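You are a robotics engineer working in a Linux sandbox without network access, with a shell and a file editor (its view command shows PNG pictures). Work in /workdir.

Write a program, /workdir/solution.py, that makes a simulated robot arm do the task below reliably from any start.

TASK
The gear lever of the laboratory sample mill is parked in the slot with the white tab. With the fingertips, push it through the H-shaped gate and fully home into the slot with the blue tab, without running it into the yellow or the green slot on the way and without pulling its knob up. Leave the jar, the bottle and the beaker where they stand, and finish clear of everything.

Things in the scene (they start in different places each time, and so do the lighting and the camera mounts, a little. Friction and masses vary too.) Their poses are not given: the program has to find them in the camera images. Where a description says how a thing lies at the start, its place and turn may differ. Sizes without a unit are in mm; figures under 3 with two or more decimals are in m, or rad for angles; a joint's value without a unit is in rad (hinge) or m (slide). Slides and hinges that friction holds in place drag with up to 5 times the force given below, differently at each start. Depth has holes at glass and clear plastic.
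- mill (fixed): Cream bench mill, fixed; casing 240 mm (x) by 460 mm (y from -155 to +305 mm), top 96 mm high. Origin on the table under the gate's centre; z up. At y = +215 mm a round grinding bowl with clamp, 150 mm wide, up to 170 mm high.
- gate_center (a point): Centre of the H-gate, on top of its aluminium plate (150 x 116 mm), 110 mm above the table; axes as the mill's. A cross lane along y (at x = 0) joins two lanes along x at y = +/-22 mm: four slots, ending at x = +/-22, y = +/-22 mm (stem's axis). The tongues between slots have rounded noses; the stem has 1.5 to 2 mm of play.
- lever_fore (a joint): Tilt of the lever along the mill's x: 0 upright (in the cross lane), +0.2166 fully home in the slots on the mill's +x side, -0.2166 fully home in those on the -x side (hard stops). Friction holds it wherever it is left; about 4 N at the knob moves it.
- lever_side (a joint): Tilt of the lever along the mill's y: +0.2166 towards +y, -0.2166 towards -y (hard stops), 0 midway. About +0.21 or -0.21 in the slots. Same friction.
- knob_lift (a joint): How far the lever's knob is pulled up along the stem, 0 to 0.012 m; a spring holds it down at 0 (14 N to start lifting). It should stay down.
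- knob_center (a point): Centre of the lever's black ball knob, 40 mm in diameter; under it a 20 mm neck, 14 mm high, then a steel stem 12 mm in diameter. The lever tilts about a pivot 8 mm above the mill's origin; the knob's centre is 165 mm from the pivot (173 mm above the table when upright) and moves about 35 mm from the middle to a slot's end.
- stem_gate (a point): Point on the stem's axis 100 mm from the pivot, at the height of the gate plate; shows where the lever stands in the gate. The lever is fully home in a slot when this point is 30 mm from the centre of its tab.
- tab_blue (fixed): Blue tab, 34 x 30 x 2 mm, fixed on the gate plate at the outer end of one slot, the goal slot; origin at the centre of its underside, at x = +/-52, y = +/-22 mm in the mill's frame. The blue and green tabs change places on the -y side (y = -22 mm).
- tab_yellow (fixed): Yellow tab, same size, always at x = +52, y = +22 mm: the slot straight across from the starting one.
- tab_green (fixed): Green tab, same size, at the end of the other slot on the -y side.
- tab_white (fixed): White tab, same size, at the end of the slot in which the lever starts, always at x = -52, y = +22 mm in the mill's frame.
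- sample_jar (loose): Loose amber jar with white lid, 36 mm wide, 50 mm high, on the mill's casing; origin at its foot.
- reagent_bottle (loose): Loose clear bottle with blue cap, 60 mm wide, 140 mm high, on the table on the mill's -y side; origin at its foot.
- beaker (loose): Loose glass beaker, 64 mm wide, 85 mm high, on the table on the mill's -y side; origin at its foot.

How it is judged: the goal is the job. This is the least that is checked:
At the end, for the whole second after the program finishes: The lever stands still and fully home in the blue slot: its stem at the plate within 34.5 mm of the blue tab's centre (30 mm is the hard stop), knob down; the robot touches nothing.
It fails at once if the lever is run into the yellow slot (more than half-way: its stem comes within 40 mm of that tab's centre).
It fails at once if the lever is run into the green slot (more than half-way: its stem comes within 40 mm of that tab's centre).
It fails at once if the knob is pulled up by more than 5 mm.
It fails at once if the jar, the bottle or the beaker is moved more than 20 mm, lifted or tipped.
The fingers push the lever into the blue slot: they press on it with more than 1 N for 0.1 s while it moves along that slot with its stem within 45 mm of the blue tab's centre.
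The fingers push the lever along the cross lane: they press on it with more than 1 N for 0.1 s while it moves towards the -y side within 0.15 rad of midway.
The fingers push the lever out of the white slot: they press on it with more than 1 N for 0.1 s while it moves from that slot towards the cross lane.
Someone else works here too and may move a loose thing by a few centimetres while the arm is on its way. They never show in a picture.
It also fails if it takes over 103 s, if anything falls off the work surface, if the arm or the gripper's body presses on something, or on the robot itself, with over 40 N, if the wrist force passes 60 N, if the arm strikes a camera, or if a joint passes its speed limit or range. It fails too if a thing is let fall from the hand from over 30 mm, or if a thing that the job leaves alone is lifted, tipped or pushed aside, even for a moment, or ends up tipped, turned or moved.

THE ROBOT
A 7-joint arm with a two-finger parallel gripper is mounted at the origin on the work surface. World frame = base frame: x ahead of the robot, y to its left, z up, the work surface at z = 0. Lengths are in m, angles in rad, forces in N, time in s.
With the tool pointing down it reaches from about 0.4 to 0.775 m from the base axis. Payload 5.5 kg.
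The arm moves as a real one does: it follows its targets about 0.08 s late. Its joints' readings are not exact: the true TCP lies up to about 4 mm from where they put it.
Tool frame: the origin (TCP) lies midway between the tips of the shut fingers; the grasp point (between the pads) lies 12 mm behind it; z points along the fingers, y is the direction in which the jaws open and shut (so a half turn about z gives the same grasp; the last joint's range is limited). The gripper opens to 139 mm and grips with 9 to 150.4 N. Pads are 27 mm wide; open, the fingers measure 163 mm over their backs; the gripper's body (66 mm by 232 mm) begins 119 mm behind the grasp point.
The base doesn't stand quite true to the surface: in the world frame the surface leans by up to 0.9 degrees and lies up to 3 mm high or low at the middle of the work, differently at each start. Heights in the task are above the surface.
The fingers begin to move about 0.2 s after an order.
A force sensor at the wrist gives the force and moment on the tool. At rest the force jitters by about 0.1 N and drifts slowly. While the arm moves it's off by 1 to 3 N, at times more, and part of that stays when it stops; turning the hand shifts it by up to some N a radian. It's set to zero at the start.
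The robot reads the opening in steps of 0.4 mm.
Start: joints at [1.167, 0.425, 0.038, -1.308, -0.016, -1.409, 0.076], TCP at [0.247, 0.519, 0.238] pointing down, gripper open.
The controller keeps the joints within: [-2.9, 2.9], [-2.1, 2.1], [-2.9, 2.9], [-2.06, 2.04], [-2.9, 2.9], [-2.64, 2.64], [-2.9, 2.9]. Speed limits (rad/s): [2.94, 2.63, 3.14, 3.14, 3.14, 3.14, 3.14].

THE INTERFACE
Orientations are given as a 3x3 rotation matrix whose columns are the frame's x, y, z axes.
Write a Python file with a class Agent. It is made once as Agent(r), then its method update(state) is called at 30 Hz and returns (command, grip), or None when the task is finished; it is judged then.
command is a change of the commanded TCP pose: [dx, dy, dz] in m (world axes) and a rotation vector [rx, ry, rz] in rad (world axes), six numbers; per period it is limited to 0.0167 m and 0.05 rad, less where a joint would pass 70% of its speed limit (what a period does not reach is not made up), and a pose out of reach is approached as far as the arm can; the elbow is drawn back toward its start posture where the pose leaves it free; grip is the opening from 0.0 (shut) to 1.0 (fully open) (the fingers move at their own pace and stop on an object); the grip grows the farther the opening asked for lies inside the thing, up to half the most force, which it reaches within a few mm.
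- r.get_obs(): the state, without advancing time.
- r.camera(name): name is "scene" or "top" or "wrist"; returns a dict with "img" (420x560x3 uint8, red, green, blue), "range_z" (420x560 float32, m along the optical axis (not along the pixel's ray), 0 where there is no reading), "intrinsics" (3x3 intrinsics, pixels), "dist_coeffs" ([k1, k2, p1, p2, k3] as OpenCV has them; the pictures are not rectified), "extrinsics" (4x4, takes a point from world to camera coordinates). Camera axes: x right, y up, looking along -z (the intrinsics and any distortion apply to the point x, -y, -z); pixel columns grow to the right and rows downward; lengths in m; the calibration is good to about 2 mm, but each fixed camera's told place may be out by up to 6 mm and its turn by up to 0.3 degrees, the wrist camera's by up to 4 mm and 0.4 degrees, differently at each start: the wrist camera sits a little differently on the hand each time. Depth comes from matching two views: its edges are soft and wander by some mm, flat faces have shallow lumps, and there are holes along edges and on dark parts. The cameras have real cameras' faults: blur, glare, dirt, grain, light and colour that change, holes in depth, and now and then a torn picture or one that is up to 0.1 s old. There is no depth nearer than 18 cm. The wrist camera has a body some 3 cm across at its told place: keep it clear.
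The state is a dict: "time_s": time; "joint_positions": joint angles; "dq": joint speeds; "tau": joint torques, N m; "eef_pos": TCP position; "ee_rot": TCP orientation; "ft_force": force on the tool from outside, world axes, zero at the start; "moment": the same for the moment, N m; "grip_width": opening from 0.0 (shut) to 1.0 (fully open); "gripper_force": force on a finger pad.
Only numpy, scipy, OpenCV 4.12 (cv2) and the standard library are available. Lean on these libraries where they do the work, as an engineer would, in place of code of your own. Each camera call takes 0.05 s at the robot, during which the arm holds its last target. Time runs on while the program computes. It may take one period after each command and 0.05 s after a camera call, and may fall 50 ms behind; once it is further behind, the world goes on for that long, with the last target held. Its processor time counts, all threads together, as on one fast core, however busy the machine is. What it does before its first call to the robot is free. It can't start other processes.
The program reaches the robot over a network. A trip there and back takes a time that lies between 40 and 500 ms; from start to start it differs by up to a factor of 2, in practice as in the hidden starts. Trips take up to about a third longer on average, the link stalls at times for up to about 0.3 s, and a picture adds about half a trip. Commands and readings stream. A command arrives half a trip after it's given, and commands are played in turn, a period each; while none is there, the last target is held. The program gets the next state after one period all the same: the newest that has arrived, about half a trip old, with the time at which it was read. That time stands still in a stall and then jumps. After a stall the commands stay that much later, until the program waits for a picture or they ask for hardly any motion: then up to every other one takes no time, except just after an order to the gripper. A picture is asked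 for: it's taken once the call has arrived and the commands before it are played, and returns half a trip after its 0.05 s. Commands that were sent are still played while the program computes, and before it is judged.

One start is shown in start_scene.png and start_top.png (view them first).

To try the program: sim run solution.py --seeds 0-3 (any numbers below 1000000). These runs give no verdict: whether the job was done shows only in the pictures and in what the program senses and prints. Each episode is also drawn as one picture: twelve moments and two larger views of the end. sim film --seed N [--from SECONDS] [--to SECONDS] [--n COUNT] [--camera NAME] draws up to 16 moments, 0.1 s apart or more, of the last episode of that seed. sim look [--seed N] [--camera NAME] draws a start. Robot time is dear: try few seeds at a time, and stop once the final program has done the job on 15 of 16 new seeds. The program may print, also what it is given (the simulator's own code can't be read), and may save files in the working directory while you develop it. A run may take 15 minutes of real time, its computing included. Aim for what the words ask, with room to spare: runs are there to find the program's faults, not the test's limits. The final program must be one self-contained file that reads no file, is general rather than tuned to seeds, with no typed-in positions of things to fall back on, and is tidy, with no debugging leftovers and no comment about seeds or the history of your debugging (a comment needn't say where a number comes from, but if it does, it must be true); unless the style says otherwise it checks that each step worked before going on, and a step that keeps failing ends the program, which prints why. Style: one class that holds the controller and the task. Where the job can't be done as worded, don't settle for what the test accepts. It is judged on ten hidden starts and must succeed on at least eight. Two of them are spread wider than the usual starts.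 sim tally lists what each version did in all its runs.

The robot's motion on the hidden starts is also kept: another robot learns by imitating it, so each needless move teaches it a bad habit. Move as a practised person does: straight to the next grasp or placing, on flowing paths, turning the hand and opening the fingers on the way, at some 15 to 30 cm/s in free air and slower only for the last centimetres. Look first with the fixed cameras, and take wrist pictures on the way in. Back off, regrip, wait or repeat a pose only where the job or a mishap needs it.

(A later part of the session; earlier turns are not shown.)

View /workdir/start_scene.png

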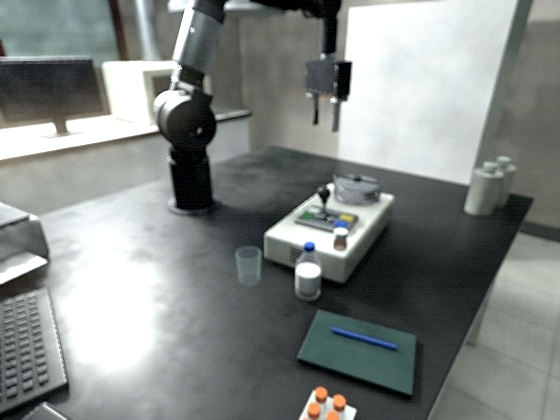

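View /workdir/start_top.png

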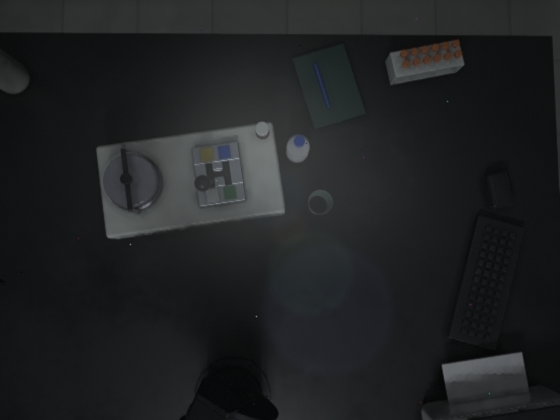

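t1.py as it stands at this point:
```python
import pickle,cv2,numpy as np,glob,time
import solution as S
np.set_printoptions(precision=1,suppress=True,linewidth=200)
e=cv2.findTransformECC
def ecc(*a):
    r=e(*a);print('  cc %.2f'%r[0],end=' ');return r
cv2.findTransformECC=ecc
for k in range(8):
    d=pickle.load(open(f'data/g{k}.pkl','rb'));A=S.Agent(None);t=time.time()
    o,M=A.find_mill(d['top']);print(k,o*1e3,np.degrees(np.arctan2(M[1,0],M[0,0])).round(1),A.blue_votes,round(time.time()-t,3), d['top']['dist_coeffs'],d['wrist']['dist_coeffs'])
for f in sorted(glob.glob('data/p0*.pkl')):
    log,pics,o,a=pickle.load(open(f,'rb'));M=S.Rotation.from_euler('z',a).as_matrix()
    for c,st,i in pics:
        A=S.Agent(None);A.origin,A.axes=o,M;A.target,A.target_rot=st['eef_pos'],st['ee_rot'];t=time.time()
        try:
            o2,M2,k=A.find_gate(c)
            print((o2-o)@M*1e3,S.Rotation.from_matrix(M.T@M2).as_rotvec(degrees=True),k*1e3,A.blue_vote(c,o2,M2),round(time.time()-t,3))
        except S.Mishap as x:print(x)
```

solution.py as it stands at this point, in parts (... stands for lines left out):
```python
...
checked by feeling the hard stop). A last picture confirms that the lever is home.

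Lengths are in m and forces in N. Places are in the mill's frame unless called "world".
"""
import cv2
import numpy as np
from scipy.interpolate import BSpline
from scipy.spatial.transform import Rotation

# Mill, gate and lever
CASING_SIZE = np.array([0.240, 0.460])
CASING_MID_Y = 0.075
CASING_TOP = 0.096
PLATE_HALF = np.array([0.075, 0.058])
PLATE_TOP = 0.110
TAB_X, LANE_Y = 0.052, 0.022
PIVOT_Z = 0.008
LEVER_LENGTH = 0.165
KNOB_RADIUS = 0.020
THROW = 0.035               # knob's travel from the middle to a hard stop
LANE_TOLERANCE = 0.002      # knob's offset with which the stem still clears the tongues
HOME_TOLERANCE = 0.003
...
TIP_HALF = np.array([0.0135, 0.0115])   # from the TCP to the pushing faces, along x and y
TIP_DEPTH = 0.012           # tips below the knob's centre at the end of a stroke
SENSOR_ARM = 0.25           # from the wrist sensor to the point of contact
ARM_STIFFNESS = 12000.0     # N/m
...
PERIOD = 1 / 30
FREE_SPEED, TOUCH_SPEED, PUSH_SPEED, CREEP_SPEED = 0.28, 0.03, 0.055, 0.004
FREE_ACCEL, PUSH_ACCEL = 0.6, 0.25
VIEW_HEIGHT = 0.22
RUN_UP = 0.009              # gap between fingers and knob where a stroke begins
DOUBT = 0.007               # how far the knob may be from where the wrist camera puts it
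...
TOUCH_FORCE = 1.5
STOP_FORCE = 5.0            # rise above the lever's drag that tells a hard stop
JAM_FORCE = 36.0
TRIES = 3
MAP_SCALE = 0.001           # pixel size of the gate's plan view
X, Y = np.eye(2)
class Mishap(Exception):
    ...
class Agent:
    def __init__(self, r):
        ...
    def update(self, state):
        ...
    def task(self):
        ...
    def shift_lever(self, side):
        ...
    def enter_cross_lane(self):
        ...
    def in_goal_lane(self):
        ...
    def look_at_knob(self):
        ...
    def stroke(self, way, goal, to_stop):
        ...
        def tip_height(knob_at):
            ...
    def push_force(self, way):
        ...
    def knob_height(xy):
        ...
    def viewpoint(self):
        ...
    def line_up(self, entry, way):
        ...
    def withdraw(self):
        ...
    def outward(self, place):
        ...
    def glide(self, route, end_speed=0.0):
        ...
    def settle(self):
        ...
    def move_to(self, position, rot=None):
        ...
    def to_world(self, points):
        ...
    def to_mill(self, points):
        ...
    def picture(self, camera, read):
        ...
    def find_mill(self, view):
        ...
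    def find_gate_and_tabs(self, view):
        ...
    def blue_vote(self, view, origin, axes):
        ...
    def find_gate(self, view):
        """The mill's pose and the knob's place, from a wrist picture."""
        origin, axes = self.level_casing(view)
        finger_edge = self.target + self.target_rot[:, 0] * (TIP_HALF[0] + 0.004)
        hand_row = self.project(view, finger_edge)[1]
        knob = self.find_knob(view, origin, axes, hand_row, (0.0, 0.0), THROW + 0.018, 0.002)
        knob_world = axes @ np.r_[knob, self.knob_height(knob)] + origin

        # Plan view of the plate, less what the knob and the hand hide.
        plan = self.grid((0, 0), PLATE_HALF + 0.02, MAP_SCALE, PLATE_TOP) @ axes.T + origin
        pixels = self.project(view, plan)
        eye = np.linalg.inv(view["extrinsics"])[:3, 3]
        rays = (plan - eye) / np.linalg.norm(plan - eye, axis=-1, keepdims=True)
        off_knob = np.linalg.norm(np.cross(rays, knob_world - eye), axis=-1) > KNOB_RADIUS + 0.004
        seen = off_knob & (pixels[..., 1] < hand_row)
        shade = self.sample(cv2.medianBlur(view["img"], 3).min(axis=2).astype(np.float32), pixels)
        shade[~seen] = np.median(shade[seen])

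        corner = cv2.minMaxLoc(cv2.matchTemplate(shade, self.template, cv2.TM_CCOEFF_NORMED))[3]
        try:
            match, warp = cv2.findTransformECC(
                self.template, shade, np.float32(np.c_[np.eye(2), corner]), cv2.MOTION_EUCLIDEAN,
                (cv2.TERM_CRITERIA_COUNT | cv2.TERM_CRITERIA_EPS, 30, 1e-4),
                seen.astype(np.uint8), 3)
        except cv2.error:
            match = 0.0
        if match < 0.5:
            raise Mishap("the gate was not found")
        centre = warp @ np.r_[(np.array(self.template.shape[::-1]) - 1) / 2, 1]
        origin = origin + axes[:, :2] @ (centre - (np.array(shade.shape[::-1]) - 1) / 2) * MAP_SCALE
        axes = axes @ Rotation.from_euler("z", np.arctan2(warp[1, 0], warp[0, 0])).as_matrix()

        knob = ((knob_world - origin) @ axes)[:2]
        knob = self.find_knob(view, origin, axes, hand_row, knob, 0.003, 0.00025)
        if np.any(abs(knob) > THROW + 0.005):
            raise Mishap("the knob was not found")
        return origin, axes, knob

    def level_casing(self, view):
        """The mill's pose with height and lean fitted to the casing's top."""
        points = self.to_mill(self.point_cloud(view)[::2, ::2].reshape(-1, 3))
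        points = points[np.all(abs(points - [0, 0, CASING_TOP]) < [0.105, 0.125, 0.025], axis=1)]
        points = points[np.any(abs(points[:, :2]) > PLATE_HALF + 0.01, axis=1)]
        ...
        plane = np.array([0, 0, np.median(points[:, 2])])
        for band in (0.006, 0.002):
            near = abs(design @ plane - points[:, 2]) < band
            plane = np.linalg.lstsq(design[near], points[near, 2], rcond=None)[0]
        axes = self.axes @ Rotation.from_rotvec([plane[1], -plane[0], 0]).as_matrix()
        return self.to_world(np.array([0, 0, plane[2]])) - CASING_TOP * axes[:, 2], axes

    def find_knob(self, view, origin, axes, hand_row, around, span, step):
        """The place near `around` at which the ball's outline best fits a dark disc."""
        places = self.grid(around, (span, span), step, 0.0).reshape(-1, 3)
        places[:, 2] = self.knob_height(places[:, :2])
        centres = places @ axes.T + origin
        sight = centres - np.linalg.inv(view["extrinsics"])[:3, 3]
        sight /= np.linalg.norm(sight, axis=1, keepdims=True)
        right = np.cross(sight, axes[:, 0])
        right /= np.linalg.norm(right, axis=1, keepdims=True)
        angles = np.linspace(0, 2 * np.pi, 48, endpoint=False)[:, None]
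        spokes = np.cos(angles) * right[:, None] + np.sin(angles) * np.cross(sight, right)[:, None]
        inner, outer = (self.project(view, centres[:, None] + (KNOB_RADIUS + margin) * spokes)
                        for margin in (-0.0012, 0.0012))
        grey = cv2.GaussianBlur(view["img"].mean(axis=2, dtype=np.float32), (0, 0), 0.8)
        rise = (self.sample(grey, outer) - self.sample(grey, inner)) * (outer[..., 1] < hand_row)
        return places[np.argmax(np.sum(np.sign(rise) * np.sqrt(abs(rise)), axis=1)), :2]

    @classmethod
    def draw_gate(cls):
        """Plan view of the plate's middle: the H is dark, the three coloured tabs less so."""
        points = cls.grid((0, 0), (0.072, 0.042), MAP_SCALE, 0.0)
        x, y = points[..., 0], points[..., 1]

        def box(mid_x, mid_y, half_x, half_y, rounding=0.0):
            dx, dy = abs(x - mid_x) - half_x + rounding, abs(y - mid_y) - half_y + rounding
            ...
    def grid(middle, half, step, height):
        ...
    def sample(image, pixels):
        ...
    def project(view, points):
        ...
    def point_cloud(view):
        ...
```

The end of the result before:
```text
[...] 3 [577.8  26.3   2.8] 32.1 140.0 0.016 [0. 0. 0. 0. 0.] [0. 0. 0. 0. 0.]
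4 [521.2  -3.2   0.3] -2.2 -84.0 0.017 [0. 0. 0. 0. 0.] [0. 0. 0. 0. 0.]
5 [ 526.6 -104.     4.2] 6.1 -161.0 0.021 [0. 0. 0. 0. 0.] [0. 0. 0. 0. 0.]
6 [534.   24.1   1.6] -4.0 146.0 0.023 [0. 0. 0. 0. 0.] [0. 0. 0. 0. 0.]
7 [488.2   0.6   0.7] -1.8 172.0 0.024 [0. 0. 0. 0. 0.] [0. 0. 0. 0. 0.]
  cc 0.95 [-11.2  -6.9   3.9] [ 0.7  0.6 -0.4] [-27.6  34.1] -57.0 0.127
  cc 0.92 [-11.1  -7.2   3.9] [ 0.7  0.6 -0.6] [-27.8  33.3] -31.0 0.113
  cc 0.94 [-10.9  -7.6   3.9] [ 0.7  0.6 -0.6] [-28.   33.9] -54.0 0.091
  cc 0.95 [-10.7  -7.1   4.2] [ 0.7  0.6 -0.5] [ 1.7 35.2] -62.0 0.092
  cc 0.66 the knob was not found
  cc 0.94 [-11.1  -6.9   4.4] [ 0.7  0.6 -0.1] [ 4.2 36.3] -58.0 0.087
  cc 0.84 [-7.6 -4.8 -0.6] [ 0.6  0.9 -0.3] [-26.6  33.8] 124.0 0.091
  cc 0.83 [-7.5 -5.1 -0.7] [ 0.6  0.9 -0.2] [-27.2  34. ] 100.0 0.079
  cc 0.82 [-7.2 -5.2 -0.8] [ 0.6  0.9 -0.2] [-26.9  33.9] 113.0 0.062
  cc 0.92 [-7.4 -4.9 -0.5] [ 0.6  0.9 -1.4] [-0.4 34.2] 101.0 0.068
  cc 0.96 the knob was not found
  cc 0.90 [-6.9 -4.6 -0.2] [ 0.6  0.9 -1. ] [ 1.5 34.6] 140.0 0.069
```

```bash
cd /workdir; cat > t2.py <<'E'
import pickle,cv2,numpy as np,glob,time
import solution as S
np.set_printoptions(precision=2,suppress=True,linewidth=200)
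def plane(P):
    P=P[abs(P[:,2])<.02];D=np.c_[P[:,:2]-[.5,0],np.ones(len(P))];pl=np.array([0,0,np.median(P[:,2])])
    for b in (.02,.008,.004,.004):
        n=abs(D@pl-P[:,2])<b;pl=np.linalg.lstsq(D[n],P[n,2],rcond=None)[0]
    return np.r_[np.degrees([pl[1],-pl[0]]),pl[2]*1e3]
for k in range(8):
    d=pickle.load(open(f'data/g{k}.pkl','rb'))
    print(k,plane(S.Agent.point_cloud(d['top']).reshape(-1,3)),plane(S.Agent.point_cloud(d['wrist']).reshape(-1,3)))
def overlay(A,c,o,M,k,z=5):
    ce=A.project(c,np.array([0,0,.11])@M.T+o).astype(int)
    x0,y0=ce-[55,65];im=cv2.resize(c['img'][y0:y0+130,x0:x0+110,::-1],None,fx=z,fy=z,interpolation=cv2.INTER_CUBIC)
    def dr(P,col):
        for p in (A.project(c,P)-[x0,y0]+.5)*z-.5: cv2.circle(im,tuple(np.round(p).astype(int)),1,col,-1)
    g=A.grid((0,0),(.072,.042),.001,.11);t=A.template;e=cv2.Canny((t*255).astype('u1'),50,100)>0
    dr(g[e]@M.T+o,(0,0,255))
    C=M@np.r_[k,A.knob_height(k)]+o;s=C-np.linalg.inv(c['extrinsics'])[:3,3];s/=np.linalg.norm(s);r=np.cross(s,[1,0,0]);r/=np.linalg.norm(r);u=np.cross(s,r);a=np.linspace(0,6.28,40)[:,None]
    dr(C+.02*(np.cos(a)*r+np.sin(a)*u),(0,255,0))
    dr(np.array([A.target+A.target_rot@[x,y,0] for x in (-.0135,0,.0135) for y in (-.0115,0,.0115)]),(255,0,255))
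    return im
rows=[]
for f in sorted(glob.glob('data/p0*.pkl')):
    log,pics,o,a=pickle.load(open(f,'rb'));M=S.Rotation.from_euler('z',a).as_matrix();r=[]
    for c,st,i in [pics[1],pics[3],pics[5]]:
        A=S.Agent(None);A.origin,A.axes=o,M;A.target,A.target_rot=st['eef_pos'],st['ee_rot']
        o2,M2,k=A.find_gate(c);r.append(overlay(A,c,o2,M2,k));print(np.degrees([-M2[1,2],M2[0,2]]),plane(A.point_cloud(c).reshape(-1,3)))
    rows.append(np.hstack(r))
cv2.imwrite('pics/w.png',np.vstack(rows))
E
python3 t2.py
```

View /workdir/pics/w.png

```text
0 [ 0.62 -0.3   3.29] [ 0.37 -0.14 -0.98]
1 [0.54 0.05 8.07] [0.38 0.5  4.04]
2 [ 0.06 -0.79  2.04] [ 0.06 -0.48  1.55]
3 [0.24 0.8  2.26] [-0.26  1.    1.85]
4 [ 0.75  0.05 -1.6 ] [ 0.59  0.16 -0.32]
5 [-0.1   0.59  3.05] [-0.07  0.94  6.5 ]
6 [-0.17  0.63  1.15] [-0.38  0.78  2.37]
7 [ 0.64 -0.57 -1.28] [ 0.29 -0.22  6.49]
[0.89 0.19] [0.87 0.14 4.84]
[0.89 0.15] [0.87 0.13 5.15]
[0.91 0.2 ] [0.87 0.13 5.32]
[0.04 1.09] [0.05 1.09 0.84]
[0.02 1.08] [0.03 1.09 1.08]
[0.03 1.09] [0.04 1.08 1.34]
```

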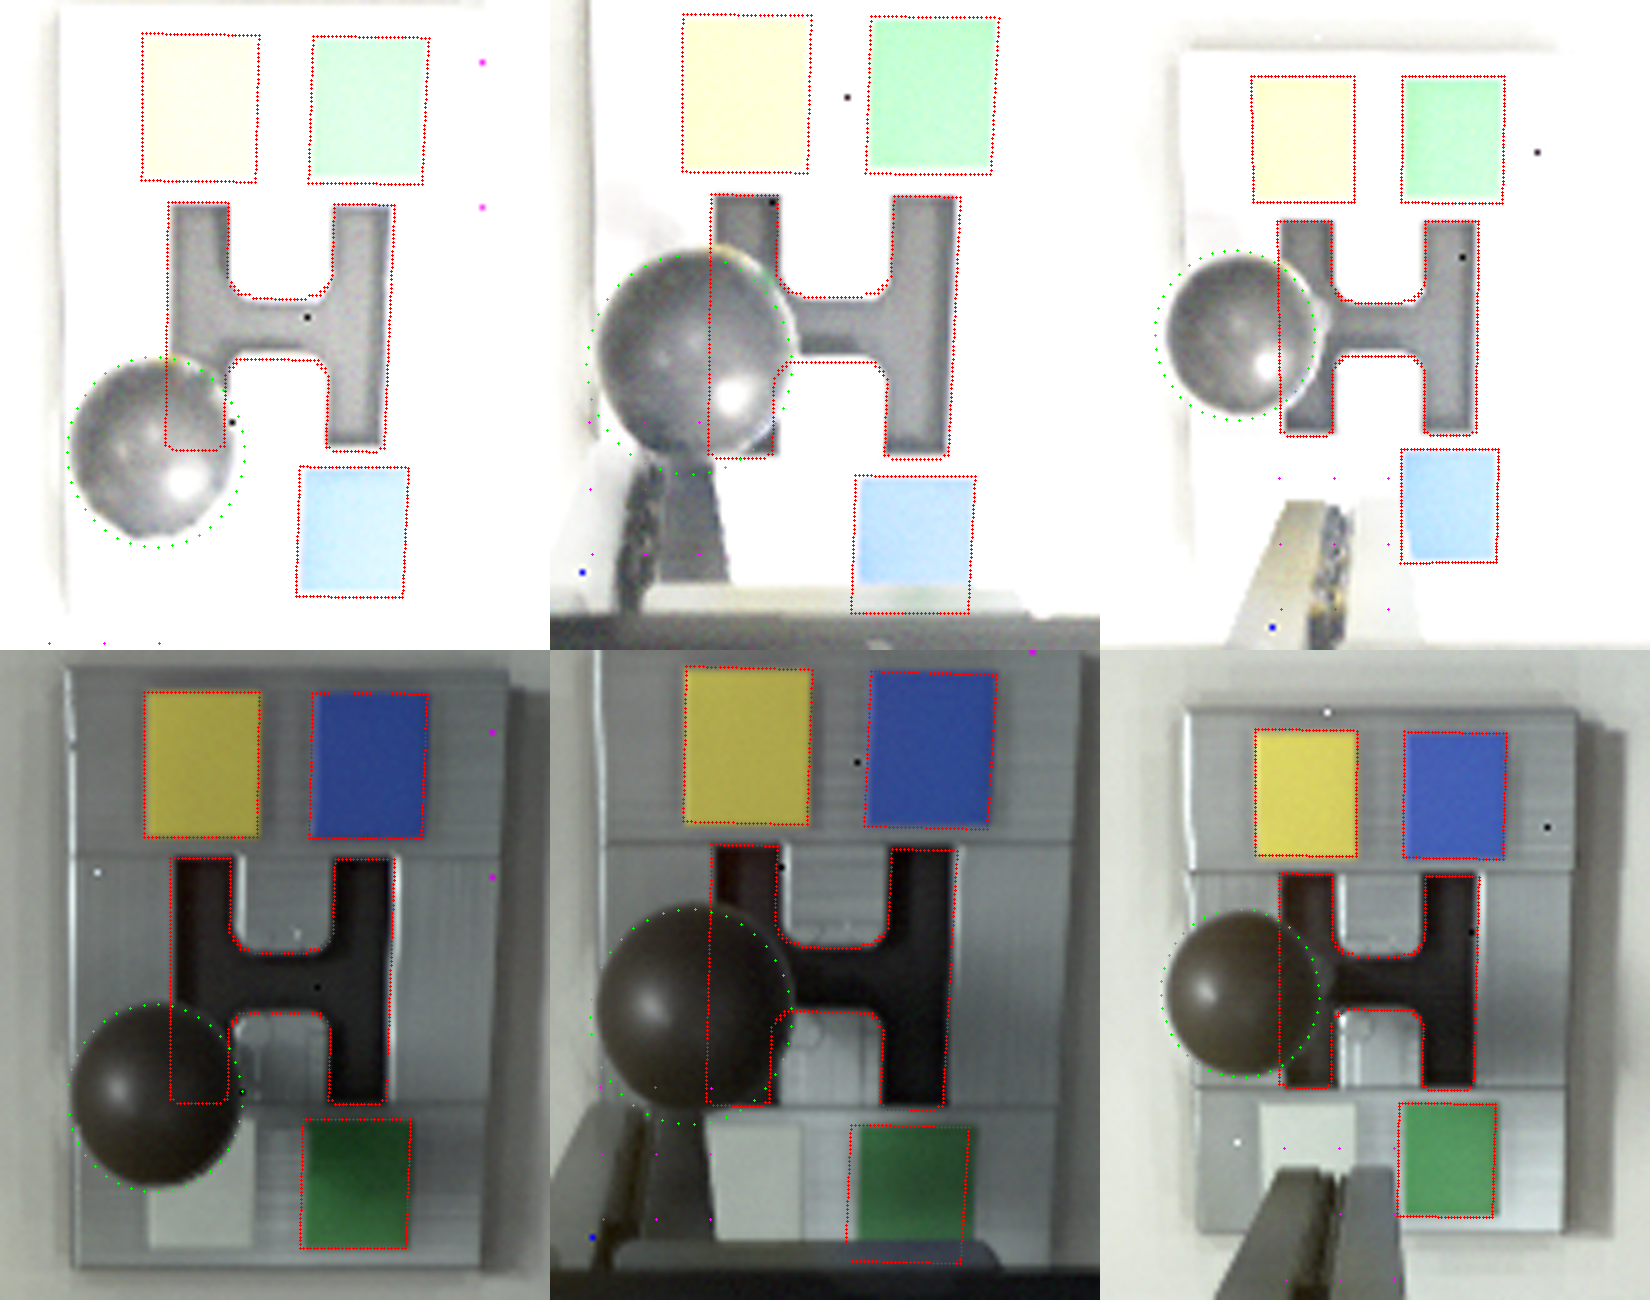

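```bash
cd /workdir; python3 - <<'E'
s=open('solution.py').read()
a=s.index("    def find_knob(self");b=s.index("    @classmethod\n    def draw_gate")
s=s[:a]+'''    def find_knob(self, view, origin, axes, hand_row):
        """World position of the knob's centre, from the ball's dark outline."""
        grey = cv2.GaussianBlur(view["img"].mean(axis=2, dtype=np.float32), (0, 0), 0.8)
        eye = np.linalg.inv(view["extrinsics"])[:3, 3]
        angles = np.linspace(0, 2 * np.pi, 48, endpoint=False)
        ring = np.c_[np.cos(angles), np.sin(angles)]

        def contrast(centres, spokes, radii):
            inner, outer = (self.project(view, centres + (radii + margin) * spokes)
                            for margin in (-0.001, 0.001))
            rise = self.sample(grey, outer) - self.sample(grey, inner)
            return rise * (outer[..., 1] < hand_row)

        places = self.grid((0, 0), (THROW + 0.018,) * 2, 0.002, 0.0).reshape(-1, 3)
        places[:, 2] = self.knob_height(places[:, :2])
        centres = places @ axes.T + origin
        rise = contrast(centres[:, None], ring @ axes[:, :2].T, KNOB_RADIUS)
        centre = centres[np.argmax(np.sum(np.sign(rise) * np.sqrt(abs(rise)), axis=1))]

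        # Fit a circle to the edge. Its radius is free because glare eats into the outline.
        sight = (centre - eye) / np.linalg.norm(centre - eye)
        across = Rotation.align_vectors(sight, -axes[:, 2])[0].apply(axes[:, :2].T)
        radii = KNOB_RADIUS + np.arange(-0.005, 0.004, 0.0002)
        rise = contrast(centre, ring @ across, radii[:, None, None])
        sharp = rise.max(axis=0) > 0.3 * np.percentile(rise.max(axis=0), 75)
        edge, design = radii[rise.argmax(axis=0)][sharp], np.c_[ring, np.ones(len(ring))][sharp]
        fit = least_squares(lambda circle: design @ circle - edge, [0, 0, KNOB_RADIUS],
                            loss="cauchy", f_scale=0.0004)
        if np.sum(abs(fit.fun) < 0.001) < 0.45 * len(ring):
            raise Mishap("the knob was not found")
        return centre + fit.x[:2] @ across

'''+s[b:]
s=s.replace('''        knob = self.find_knob(view, origin, axes, hand_row, (0.0, 0.0), THROW + 0.018, 0.002)
        knob_world = axes @ np.r_[knob, self.knob_height(knob)] + origin
''','''        knob_world = self.find_knob(view, origin, axes, hand_row)
''')
s=s.replace('''        knob = ((knob_world - origin) @ axes)[:2]
        knob = self.find_knob(view, origin, axes, hand_row, knob, 0.003, 0.00025)
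        if np.any(abs(knob) > THROW + 0.005):
            raise Mishap("the knob was not found")
        return origin, axes, knob
''','''        # The knob lies on its line of sight, at the height that the lever gives it.
        knob, sight = (knob_world - origin) @ axes, (knob_world - eye) @ axes
        knob = (knob + sight * (self.knob_height(knob[:2]) - knob[2]) / sight[2])[:2]
        if np.any(abs(knob) > THROW + 0.005):
            raise Mishap("the knob was not found in the gate")
        return origin, axes, knob
''')
s=s.replace("from scipy.spatial","from scipy.optimize import least_squares\nfrom scipy.spatial")
open('solution.py','w').write(s)
E
cat >> t1.py <<'E'
E
sed -i 's/^cv2.findTransformECC=ecc/cv2.findTransformECC=ecc\nl=S.least_squares\ndef ls(*a,**k):\n    r=l(*a,**k);print(r.x*1e3,len(r.fun),(abs(r.fun)<.001).sum(),end=" ");return r\nS.least_squares=ls/' t1.py
OMP_NUM_THREADS=1 python3 t1.py | tail -12
python3 - <<'E'
import pickle,cv2,numpy as np
import solution as S
np.set_printoptions(precision=1,suppress=True,linewidth=200)
ims=[]
for k in (2,3,6):
    d=pickle.load(open(f'data/g{k}.pkl','rb'));c=d['wrist'];st=d['st']
    # rectify onto the inner face plane of one finger
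    r=[]
    for y in (.0695,-.0695):
        i,j=np.mgrid[:500,:300];P=np.dstack([.03-j*.0002,0*i+y,.015-i*.0002])@st['ee_rot'].T+st['eef_pos']
        im=S.Agent.sample(c['img'],S.Agent.project(c,P))[...,::-1].copy();im=cv2.convertScaleAbs(im,alpha=1.5)
        for x in (-.0135,0,.0135): cv2.line(im,(int((.03-x)/.0002),0),(int((.03-x)/.0002),500),(0,0,255),1)
        cv2.line(im,(0,75),(300,75),(0,255,0),1);r.append(im)
    ims+=r
cv2.imwrite('pics/w.png',np.hstack(ims))
E
```

View /workdir/pics/w.png

```text
[ 1.   0.3 18.3] 47 45   cc 0.95 [-11.2  -6.9   3.9] [ 0.7  0.6 -0.4] [-27.   34.1] -57.0 0.113
[ 1.   0.1 18.2] 47 45   cc 0.92 [-11.1  -7.2   3.9] [ 0.7  0.6 -0.6] [-27.2  34.1] -31.0 0.108
[ 1.3 -0.2 18.3] 48 47   cc 0.94 [-10.9  -7.5   3.9] [ 0.7  0.6 -0.6] [-27.2  34.2] -54.0 0.093
[ 2.6 -1.8 18. ] 29 29   cc 0.95 [-10.7  -7.    4.2] [ 0.7  0.6 -0.5] [ 3.8 34.3] -62.0 0.093
[-1.6 -1.9 18.7] 26 10 the knob was not found
[ 0.4 -1.1 18.1] 48 48   cc 0.94 [-11.1  -6.9   4.4] [ 0.7  0.6 -0.1] [ 4.2 35. ] -58.0 0.099
[-0.6 -0.3 19.3] 43 41   cc 0.84 [-7.6 -4.8 -0.6] [ 0.6  0.9 -0.3] [-26.6  33.5] 124.0 0.097
[-0.4 -0.4 19.4] 43 40   cc 0.83 [-7.5 -5.1 -0.7] [ 0.6  0.9 -0.2] [-26.5  33.7] 100.0 0.1
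[-0.3 -0.5 19.4] 43 42   cc 0.82 [-7.2 -5.2 -0.8] [ 0.6  0.9 -0.2] [-26.7  33.7] 113.0 0.094
[ 1.9 -0.5 19.3] 27 21 the knob was not found
[ 0.8  2.8 19.7] 36 21 the knob was not found
[ 0.6 -1.7 19.1] 33 33   cc 0.90 [-6.9 -4.6 -0.2] [ 0.6  0.9 -1. ] [ 1.4 33.9] 140.0 0.088
```

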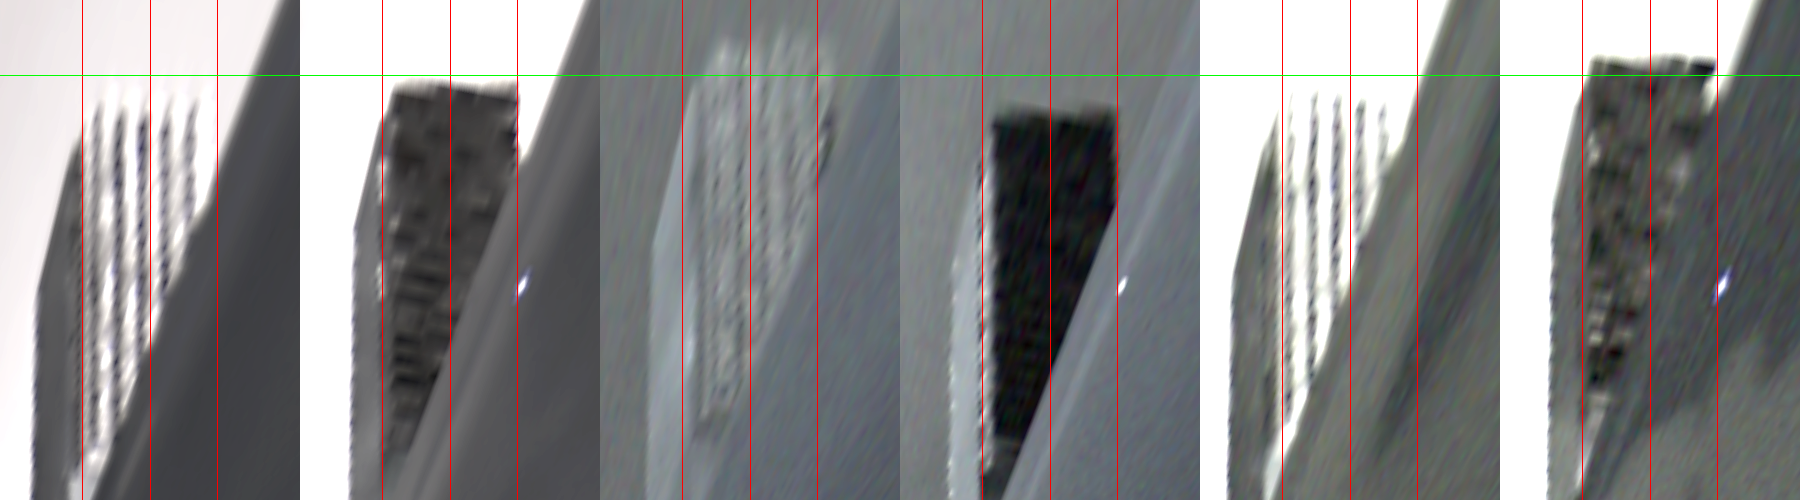

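```bash
cd /workdir; sed -i 's/< 0.45 \* len(ring)/< len(ring) \/ 3/' solution.py
cat > wrap.py <<'E'

import pickle as _p
_Base=Agent
class Agent(_Base):
    def __init__(s,r):
        super().__init__(r); s.log=[]; s.pics=[]; s.marks=[]
        np.set_printoptions(precision=1,suppress=True)
    def update(s,st):
        c=super().update(st)
        s.log.append((st,s.target.copy()))
        if c is None:
            n='data/r%.4f.pkl'%s.pics[0][1]['extrinsics'][0,3];print(n)
            _p.dump((s.log,s.pics,s.marks,s.free_moment),open(n,'wb'))
        return c
    def picture(s,cam,read):
        def rd(v):
            s.pics.append((cam,v,s.origin,s.axes,s.target,s.target_rot))
            try: r=read(v)
            except Mishap as e: print('PIC FAIL',cam,e);raise
            if cam=='wrist': print('t=%.1f pic knob'%s.state['time_s'],r[2]*1e3,'dorigin',s.to_mill(r[0])*1e3,'votes',s.blue_votes)
            else: print('mill',r[0]*1e3,'yaw %.0f'%np.degrees(np.arctan2(r[1][1,0],r[1][0,0])))
            return r
        return super().picture(cam,rd)
    def stroke(s,way,goal,to_stop):
        o=s.origin.copy();i=len(s.log)
        try: yield from super().stroke(way,goal,to_stop)
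        finally:
            s.marks.append((i,len(s.log),way,o,s.axes))
            print('t=%.1f stroke'%s.state['time_s'],way,'felt',(s.origin-o)@s.axes*1e3,'drag',s.drag)
E
cat > go.sh <<'E'
cat solution.py wrap.py > dev.py; sim run dev.py --seeds $1
E
cat > tr.py <<'E'
import pickle,sys,numpy as np
np.set_printoptions(precision=1,suppress=True,linewidth=200)
log,pics,marks,m0=pickle.load(open(sys.argv[1],'rb'));n=int(sys.argv[2])
for a,b,w,o,M in marks:
    print('stroke',w)
    for i in range(a+15,min(b+15,len(log)),n):
        st,p=log[i];m=(st['moment']-m0)@M/.25
        print(i,'%.2f'%st['time_s'],(p-o)@M*1e3,(st['eef_pos']-o)@M*1e3,'push',np.array([m[1],-m[0]]),'fz %.1f'%st['ft_force'][2],'*' if i>=b else '')
E
sh go.sh 0-1
```

```text
seed 0: ran (16.32 s)
  peaks (forces smoothed over 0.04 s; joint_speed as a share of its limit): {'wrist_N': 17.29, 'joint_speed': 0.2}
  printed:
    mill [534.5 -52.5   8.7] yaw -31
    t=2.8 pic knob [-27.1  34.2] dorigin [-11.   -6.6  -4.9] votes -166.0
    t=4.8 stroke [1. 0.] felt [3.8 0.  0. ] drag [8.8 0. ]
    t=5.0 pic knob [-0.5 34.7] dorigin [-3.4  0.   0.4] votes -166.0
    t=10.0 stroke [-0. -1.] felt [-0. -1. -0.] drag [8.8 6.4]
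    t=13.4 stroke [-1. -0.] felt [-1.4  0.   0. ] drag [7.6 6.4]
    t=14.6 pic knob [-34.9 -34.1] dorigin [-2.2  0.5  0.4] votes -166.0
    The lever is home in the blue slot.
    data/r-0.1252.pkl
seed 1: ran (16.59 s, 0.05 s of it while the program computed)
  peaks (forces smoothed over 0.04 s; joint_speed as a share of its limit): {'wrist_N': 21.59, 'joint_speed': 0.2}
  printed:
    mill [577.8  26.3   2.8] yaw 32
    t=2.9 pic knob [-26.8  33.7] dorigin [-7.1 -5.1 -3.5] votes 260.0
    t=5.2 stroke [1. 0.] felt [ 2.8  0.  -0. ] drag [5.4 0. ]
    t=5.3 pic knob [ 0.1 33.4] dorigin [-2.6 -0.2  0.3] votes 260.0
    t=10.6 stroke [-0. -1.] felt [-0.  -5.5 -0. ] drag [5.4 6.6]
    t=13.8 stroke [1. 0.] felt [ 1.3  0.  -0. ] drag [4.2 6.6]
    t=14.7 pic knob [ 34.7 -34.8] dorigin [-3.4  4.8  0.8] votes 260.0
    The lever is home in the blue slot.
    data/r-0.1037.pkl
seed 0 drawn, picture: /workdir/pics/film_12_0.png
seed 1 drawn, picture: /workdir/pics/film_12_1.png
2 run
```

```bash
cd /workdir; python3 tr.py data/r-0.1037.pkl 3
```

View /workdir/pics/film_12_1.png

```text
stroke [1. 0.]
94 3.87 [-76.1  34.7 157.7] [-80.9  41.6 215. ] push [-0.  -0.1] fz 0.9 
97 3.98 [-72.   33.8 150.3] [-80.7  39.2 202.7] push [0.1 0.1] fz 0.2 
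100 4.06 [-68.3  33.7 149.5] [-80.5  37.8 188.7] push [ 0.1 -0. ] fz -0.7 
103 4.17 [-65.3  33.7 150.5] [-79.2  35.9 171.4] push [-0.1  0.1] fz -0.3 
106 4.27 [-62.3  33.7 151.5] [-76.7  34.6 157.2] push [0.  0.1] fz -1.2 
109 4.38 [-59.3  33.7 152.3] [-72.8  34.4 148.8] push [-0.1  0.2] fz -0.9 
112 4.47 [-55.4  33.7 153.4] [-67.9  34.3 148.4] push [-0.4  0.2] fz -0.6 
115 4.58 [-49.9  33.7 154.7] [-63.9  33.8 150.8] push [-0.2  0.1] fz 0.5 
118 4.67 [-44.6  33.7 155.8] [-60.8  33.8 152.8] push [-0.1  0.1] fz -0.3 
121 4.75 [-41.6  33.7 156.3] [-58.5  33.7 154. ] push [-0.1  0.1] fz 0.5 
124 4.87 [-40.1  33.7 156.6] [-55.3  33.8 155. ] push [4.9 0.2] fz -1.2 
127 4.97 [-35.9  33.7 157.3] [-50.1  33.7 155.9] push [ 6.2 -1.3] fz 6.2 
130 5.08 [-31.5  33.7 157.9] [-44.4  33.6 156.7] push [ 5.3 -0.8] fz 5.6 
133 5.17 [-30.3  33.7 158.1] [-41.7  33.7 156.7] push [ 4.8 -0.4] fz 5.1 *
136 5.27 [-30.3  33.7 158.1] [-40.3  33.6 157.2] push [4.7 0.5] fz -0.5 *
139 5.85 [-33.1  33.9 158. ] [-29.7  33.6 158.5] push [1.2 1. ] fz -1.1 *
142 5.90 [-39.5  36.9 157.2] [-29.8  33.7 158.5] push [0.9 0.9] fz -0.8 *
145 6.03 [-42.4  44.2 155.2] [-29.8  33.7 158.7] push [0.6 0.7] fz -0.3 *
stroke [-0. -1.]
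152 6.28 [-29.7  72.1 148.2] [-37.7  35.4 157.7] push [-0.3  0.4] fz 0.5 
155 6.36 [-16.   79.4 146.7] [-42.6  38.  156.9] push [0.1 0.5] fz -0.4 
158 6.48 [ -5.4  80.5 146.2] [-45.2  47.2 155.7] push [0.6 0.7] fz -0.3 
161 6.58 [ -0.5  77.  146.1] [-40.3  58.9 153.5] push [0.6 0.2] fz 0.1 
164 6.67 [  0.1  72.9 146.5] [-29.4  72.7 150.9] push [ 0.6 -0.6] fz -0.3 
167 6.78 [  0.1  69.9 147.6] [-13.2  81.2 148.4] push [-0.7 -0.6] fz -0.4 
170 6.88 [  0.1  66.9 148.6] [ -3.9  82.5 146. ] push [-0.9 -0.4] fz -0.2 
173 6.98 [  0.1  63.9 149.6] [  0.4  78.3 144.5] push [-0.7 -0.1] fz -0.7 
176 7.08 [  0.1  60.1 150.8] [ -0.   72.6 145.5] push [-0.2  0.4] fz 0.7 
179 7.17 [  0.1  54.6 152.3] [ -0.4  69.4 147. ] push [-0.1  0.2] fz -0.3 
182 7.28 [  0.1  49.1 153.7] [  0.1  66.2 149.1] push [-0.2  0.1] fz -0.2 
185 7.38 [  0.1  43.6 154.9] [  0.4  63.6 150.7] push [-0.1 -0.9] fz -0.5 
188 7.48 [  0.1  38.1 155.9] [  0.6  60.8 152.4] push [ 0.4 -5.1] fz -3.7 
191 7.58 [  0.1  32.6 156.7] [  0.7  56.  153.8] push [ 0.8 -7.2] fz -0.1 
194 7.67 [  0.1  27.1 157.4] [  0.7  51.4 154.9] push [ 1.3 -8.3] fz 4.8 
197 7.78 [  0.1  21.6 157.8] [  0.8  45.3 156.4] push [ 1.5 -8.2] fz 6.6 
200 7.88 [  0.1  16.1 158.1] [  0.9  39.2 157.6] push [ 1.4 -8. ] fz 6.3 
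203 7.98 [  0.1  10.6 158.2] [  0.9  33.6 158.5] push [ 1.4 -7.9] fz 8.2 
206 8.03 [  0.1   5.1 158.1] [  0.9  30.8 158.9] push [ 1.4 -7.7] fz 8.0 
209 8.18 [  0.1  -0.3 157.9] [  1.   22.8 159.7] push [ 1.2 -7.3] fz 8.7 
212 8.28 [  0.1  -3.4 157.6] [  1.1  16.8 160.1] push [ 0.8 -7. ] fz 8.2 
215 8.38 [  0.1  -3.9 157.6] [  1.1  11.7 160.2] push [ 0.5 -6.7] fz 8.2 
218 8.47 [  0.1  -4.3 157.6] [  1.2   6.1 160.1] push [ 0.2 -6.4] fz 6.5 
221 8.57 [  0.1  -4.7 157.5] [  1.2   1.1 159.8] push [-0.3 -6. ] fz 6.5 
224 8.64 [  0.1  -5.1 157.5] [  1.2  -2.  159.4] push [-1.  -5.6] fz 6.6 
227 8.77 [  0.1  -5.5 157.4] [  1.1  -3.6 159. ] push [-1.1 -5.5] fz 6.3 
230 8.85 [  0.1  -5.9 157.4] [  1.1  -3.6 158.9] push [-0.5 -5.6] fz 6.3 
233 8.95 [  0.1  -6.3 157.4] [  1.1  -3.9 158.8] push [-0.3 -5.6] fz 6.1 
236 9.08 [  0.1  -6.7 157.3] [  1.1  -4.4 158.7] push [-0.4 -5.5] fz 6.1 
239 9.18 [  0.1  -7.1 157.3] [  1.1  -4.8 158.7] push [-0.6 -5.5] fz 6.3 
242 9.27 [  0.1  -7.5 157.2] [  1.1  -5.1 158.6] push [-0.6 -5.5] fz 6.5 
245 9.38 [  0.1  -7.9 157.2] [  1.1  -5.6 158.6] push [-0.4 -5.5] fz 5.9 
248 9.47 [  0.1  -8.3 157.1] [  1.1  -5.9 158.5] push [-0.6 -5.5] fz 5.9 
251 9.59 [  0.1  -8.7 157.1] [  1.1  -6.3 158.5] push [-0.6 -5.5] fz 5.7 
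254 9.67 [  0.1  -9.1 157. ] [  1.1  -6.6 158.5] push [-0.7 -5.6] fz 5.3 
257 9.78 [  0.1  -9.5 157. ] [  1.1  -7.  158.5] push [-0.7 -5.6] fz 5.2 
260 9.88 [  0.1  -9.9 156.9] [  1.1  -7.4 158.4] push [-0.7 -5.7] fz 4.5 
263 9.98 [  0.1 -10.3 156.9] [  1.1  -7.8 158.4] push [-0.7 -5.8] fz 3.7 
266 10.08 [  0.1 -10.7 156.8] [  1.1  -8.1 158.4] push [-0.8 -5.8] fz 3.4 
269 10.18 [  0.1 -11.1 156.8] [  1.1  -8.4 158.4] push [-0.8 -6. ] fz 2.8 
272 10.29 [  0.1 -11.5 156.7] [  1.1  -8.7 158.4] push [-0.7 -7.3] fz 2.9 
275 10.38 [  0.1 -11.9 156.7] [  1.1  -8.8 158.4] push [-0.4 -8.3] fz 3.4 
278 10.46 [  0.1 -12.3 156.6] [  1.1  -8.8 158.4] push [-0.2 -9.3] fz 3.9 
281 10.56 [  0.1 -12.7 156.6] [  1.2  -8.9 158.3] push [  0.2 -10.7] fz 6.0 
284 10.63 [  0.1 -12.5 156.5] [  1.2  -9.  158.3] push [  0.6 -11.9] fz 7.5 *
287 10.78 [ -0.6  -7.9 156.4] [  1.2  -9.1 158.3] push [  1.2 -13.9] fz 9.6 *
290 10.88 [ -5.3  -1.5 155.9] [  1.2  -9.2 158.2] push [  1.6 -15.5] fz 11.6 *
293 10.98 [-14.5   0.8 154.9] [  1.2  -9.2 158.2] push [  2. -17.] fz 13.0 *
296 11.09 [-27.4  -2.6 153.6] [  1.2  -9.2 158.1] push [ -0.2 -14.5] fz 17.1 *
stroke [1. 0.]
299 11.17 [-39.2  -6.2 152.5] [  0.6  -2.4 157. ] push [-2.5 -3. ] fz 3.6 
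302 11.25 [-47.2 -19.2 151.9] [ -3.3   2.  155.4] push [-0.6 -0.1] fz -0.0 
305 11.38 [-48.8 -29.6 151.7] [-14.2   6.1 155.1] push [-0.4 -0.1] fz 0.5 
308 11.45 [-45.5 -34.4 151.7] [-22.9   5.1 155.2] push [-0.3 -0.6] fz -0.4 
311 11.58 [-41.4 -35.  151.8] [-38.9  -6.6 155.3] push [ 0.2 -0.4] fz 0.5 
314 11.68 [-38.4 -35.  152.3] [-46.9 -19.2 154.7] push [0.8 0.1] fz -0.5 
317 11.79 [-35.4 -35.  152.8] [-49.2 -32.8 153.4] push [0.5 0.9] fz 0.2 
320 11.88 [-32.4 -35.  153.1] [-46.2 -36.5 151.8] push [0.  0.7] fz 0.6 
323 11.96 [-28.6 -35.  153.5] [-42.4 -36.  150.8] push [-0.4  0.2] fz 0.0 
326 12.06 [-23.1 -35.  153.9] [-38.9 -35.  151.6] push [-0.2  0. ] fz -0.1 
329 12.18 [-17.6 -35.  154.1] [-34.8 -34.8 153.6] push [-0.2  0.1] fz 0.3 
332 12.28 [-12.1 -35.  154.2] [-31.6 -34.8 154.3] push [2.9 0.1] fz -0.2 
335 12.38 [ -6.6 -35.  154. ] [-29.3 -35.  154.5] push [4.9 0. ] fz 0.3 
338 12.48 [ -1.7 -35.  153.7] [-23.  -35.1 154.8] push [4.6 0.1] fz 3.8 
341 12.53 [  0.5 -35.  153.6] [-19.9 -35.2 154.9] push [4.4 0.3] fz 5.5 
344 12.68 [  0.9 -35.  153.5] [-11.8 -35.  154.8] push [4.1 0.2] fz 5.3 
347 12.78 [  1.3 -35.  153.5] [ -5.8 -34.9 154.6] push [3.9 0.3] fz 4.7 
350 12.88 [  1.7 -35.  153.5] [ -1.2 -34.8 154.1] push [3.4 0.3] fz 3.9 
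353 12.97 [  2.1 -35.  153.4] [  1.1 -34.5 153.3] push [3.1 0.3] fz 3.1 
356 13.06 [  2.5 -35.  153.4] [  1.2 -34.4 153.4] push [3.5 0.3] fz 2.2 
359 13.18 [  2.9 -35.  153.3] [  1.6 -34.2 153.6] push [3.8 0.3] fz 0.2 
362 13.25 [  3.3 -35.  153.3] [  1.9 -34.1 153.7] push [4.1 0.3] fz -1.4 
365 13.38 [  3.7 -35.  153.2] [  2.4 -34.  153.9] push [ 5.2 -0.1] fz -5.0 
368 13.48 [  4.1 -35.  153.2] [  2.5 -34.2 154.1] push [ 6.3 -0.6] fz -5.8 
371 13.57 [  4.5 -35.  153.2] [  2.6 -34.2 154. ] push [ 7.1 -0.7] fz -5.0 
374 13.63 [  4.7 -35.  153.1] [  2.7 -34.3 153.9] push [ 7.7 -0.7] fz -4.8 
377 13.78 [  4.7 -35.  153.1] [  2.8 -34.4 153.9] push [ 9.3 -0.8] fz -4.0 *
380 13.88 [ -0.2 -35.  154.3] [  2.9 -34.5 153.8] push [10.4 -0.9] fz -3.5 *
383 13.98 [ -9.1 -35.  160.6] [  3.  -34.5 153.8] push [11.5 -0.9] fz -2.8 *
386 14.06 [-20.2 -35.  173.4] [  3.1 -34.6 153.7] push [12.1 -0.9] fz -2.7 *
389 14.18 [-32.2 -35.  191.1] [  2.6 -34.6 153.5] push [ 6.6 -0.3] fz 2.2 *
```

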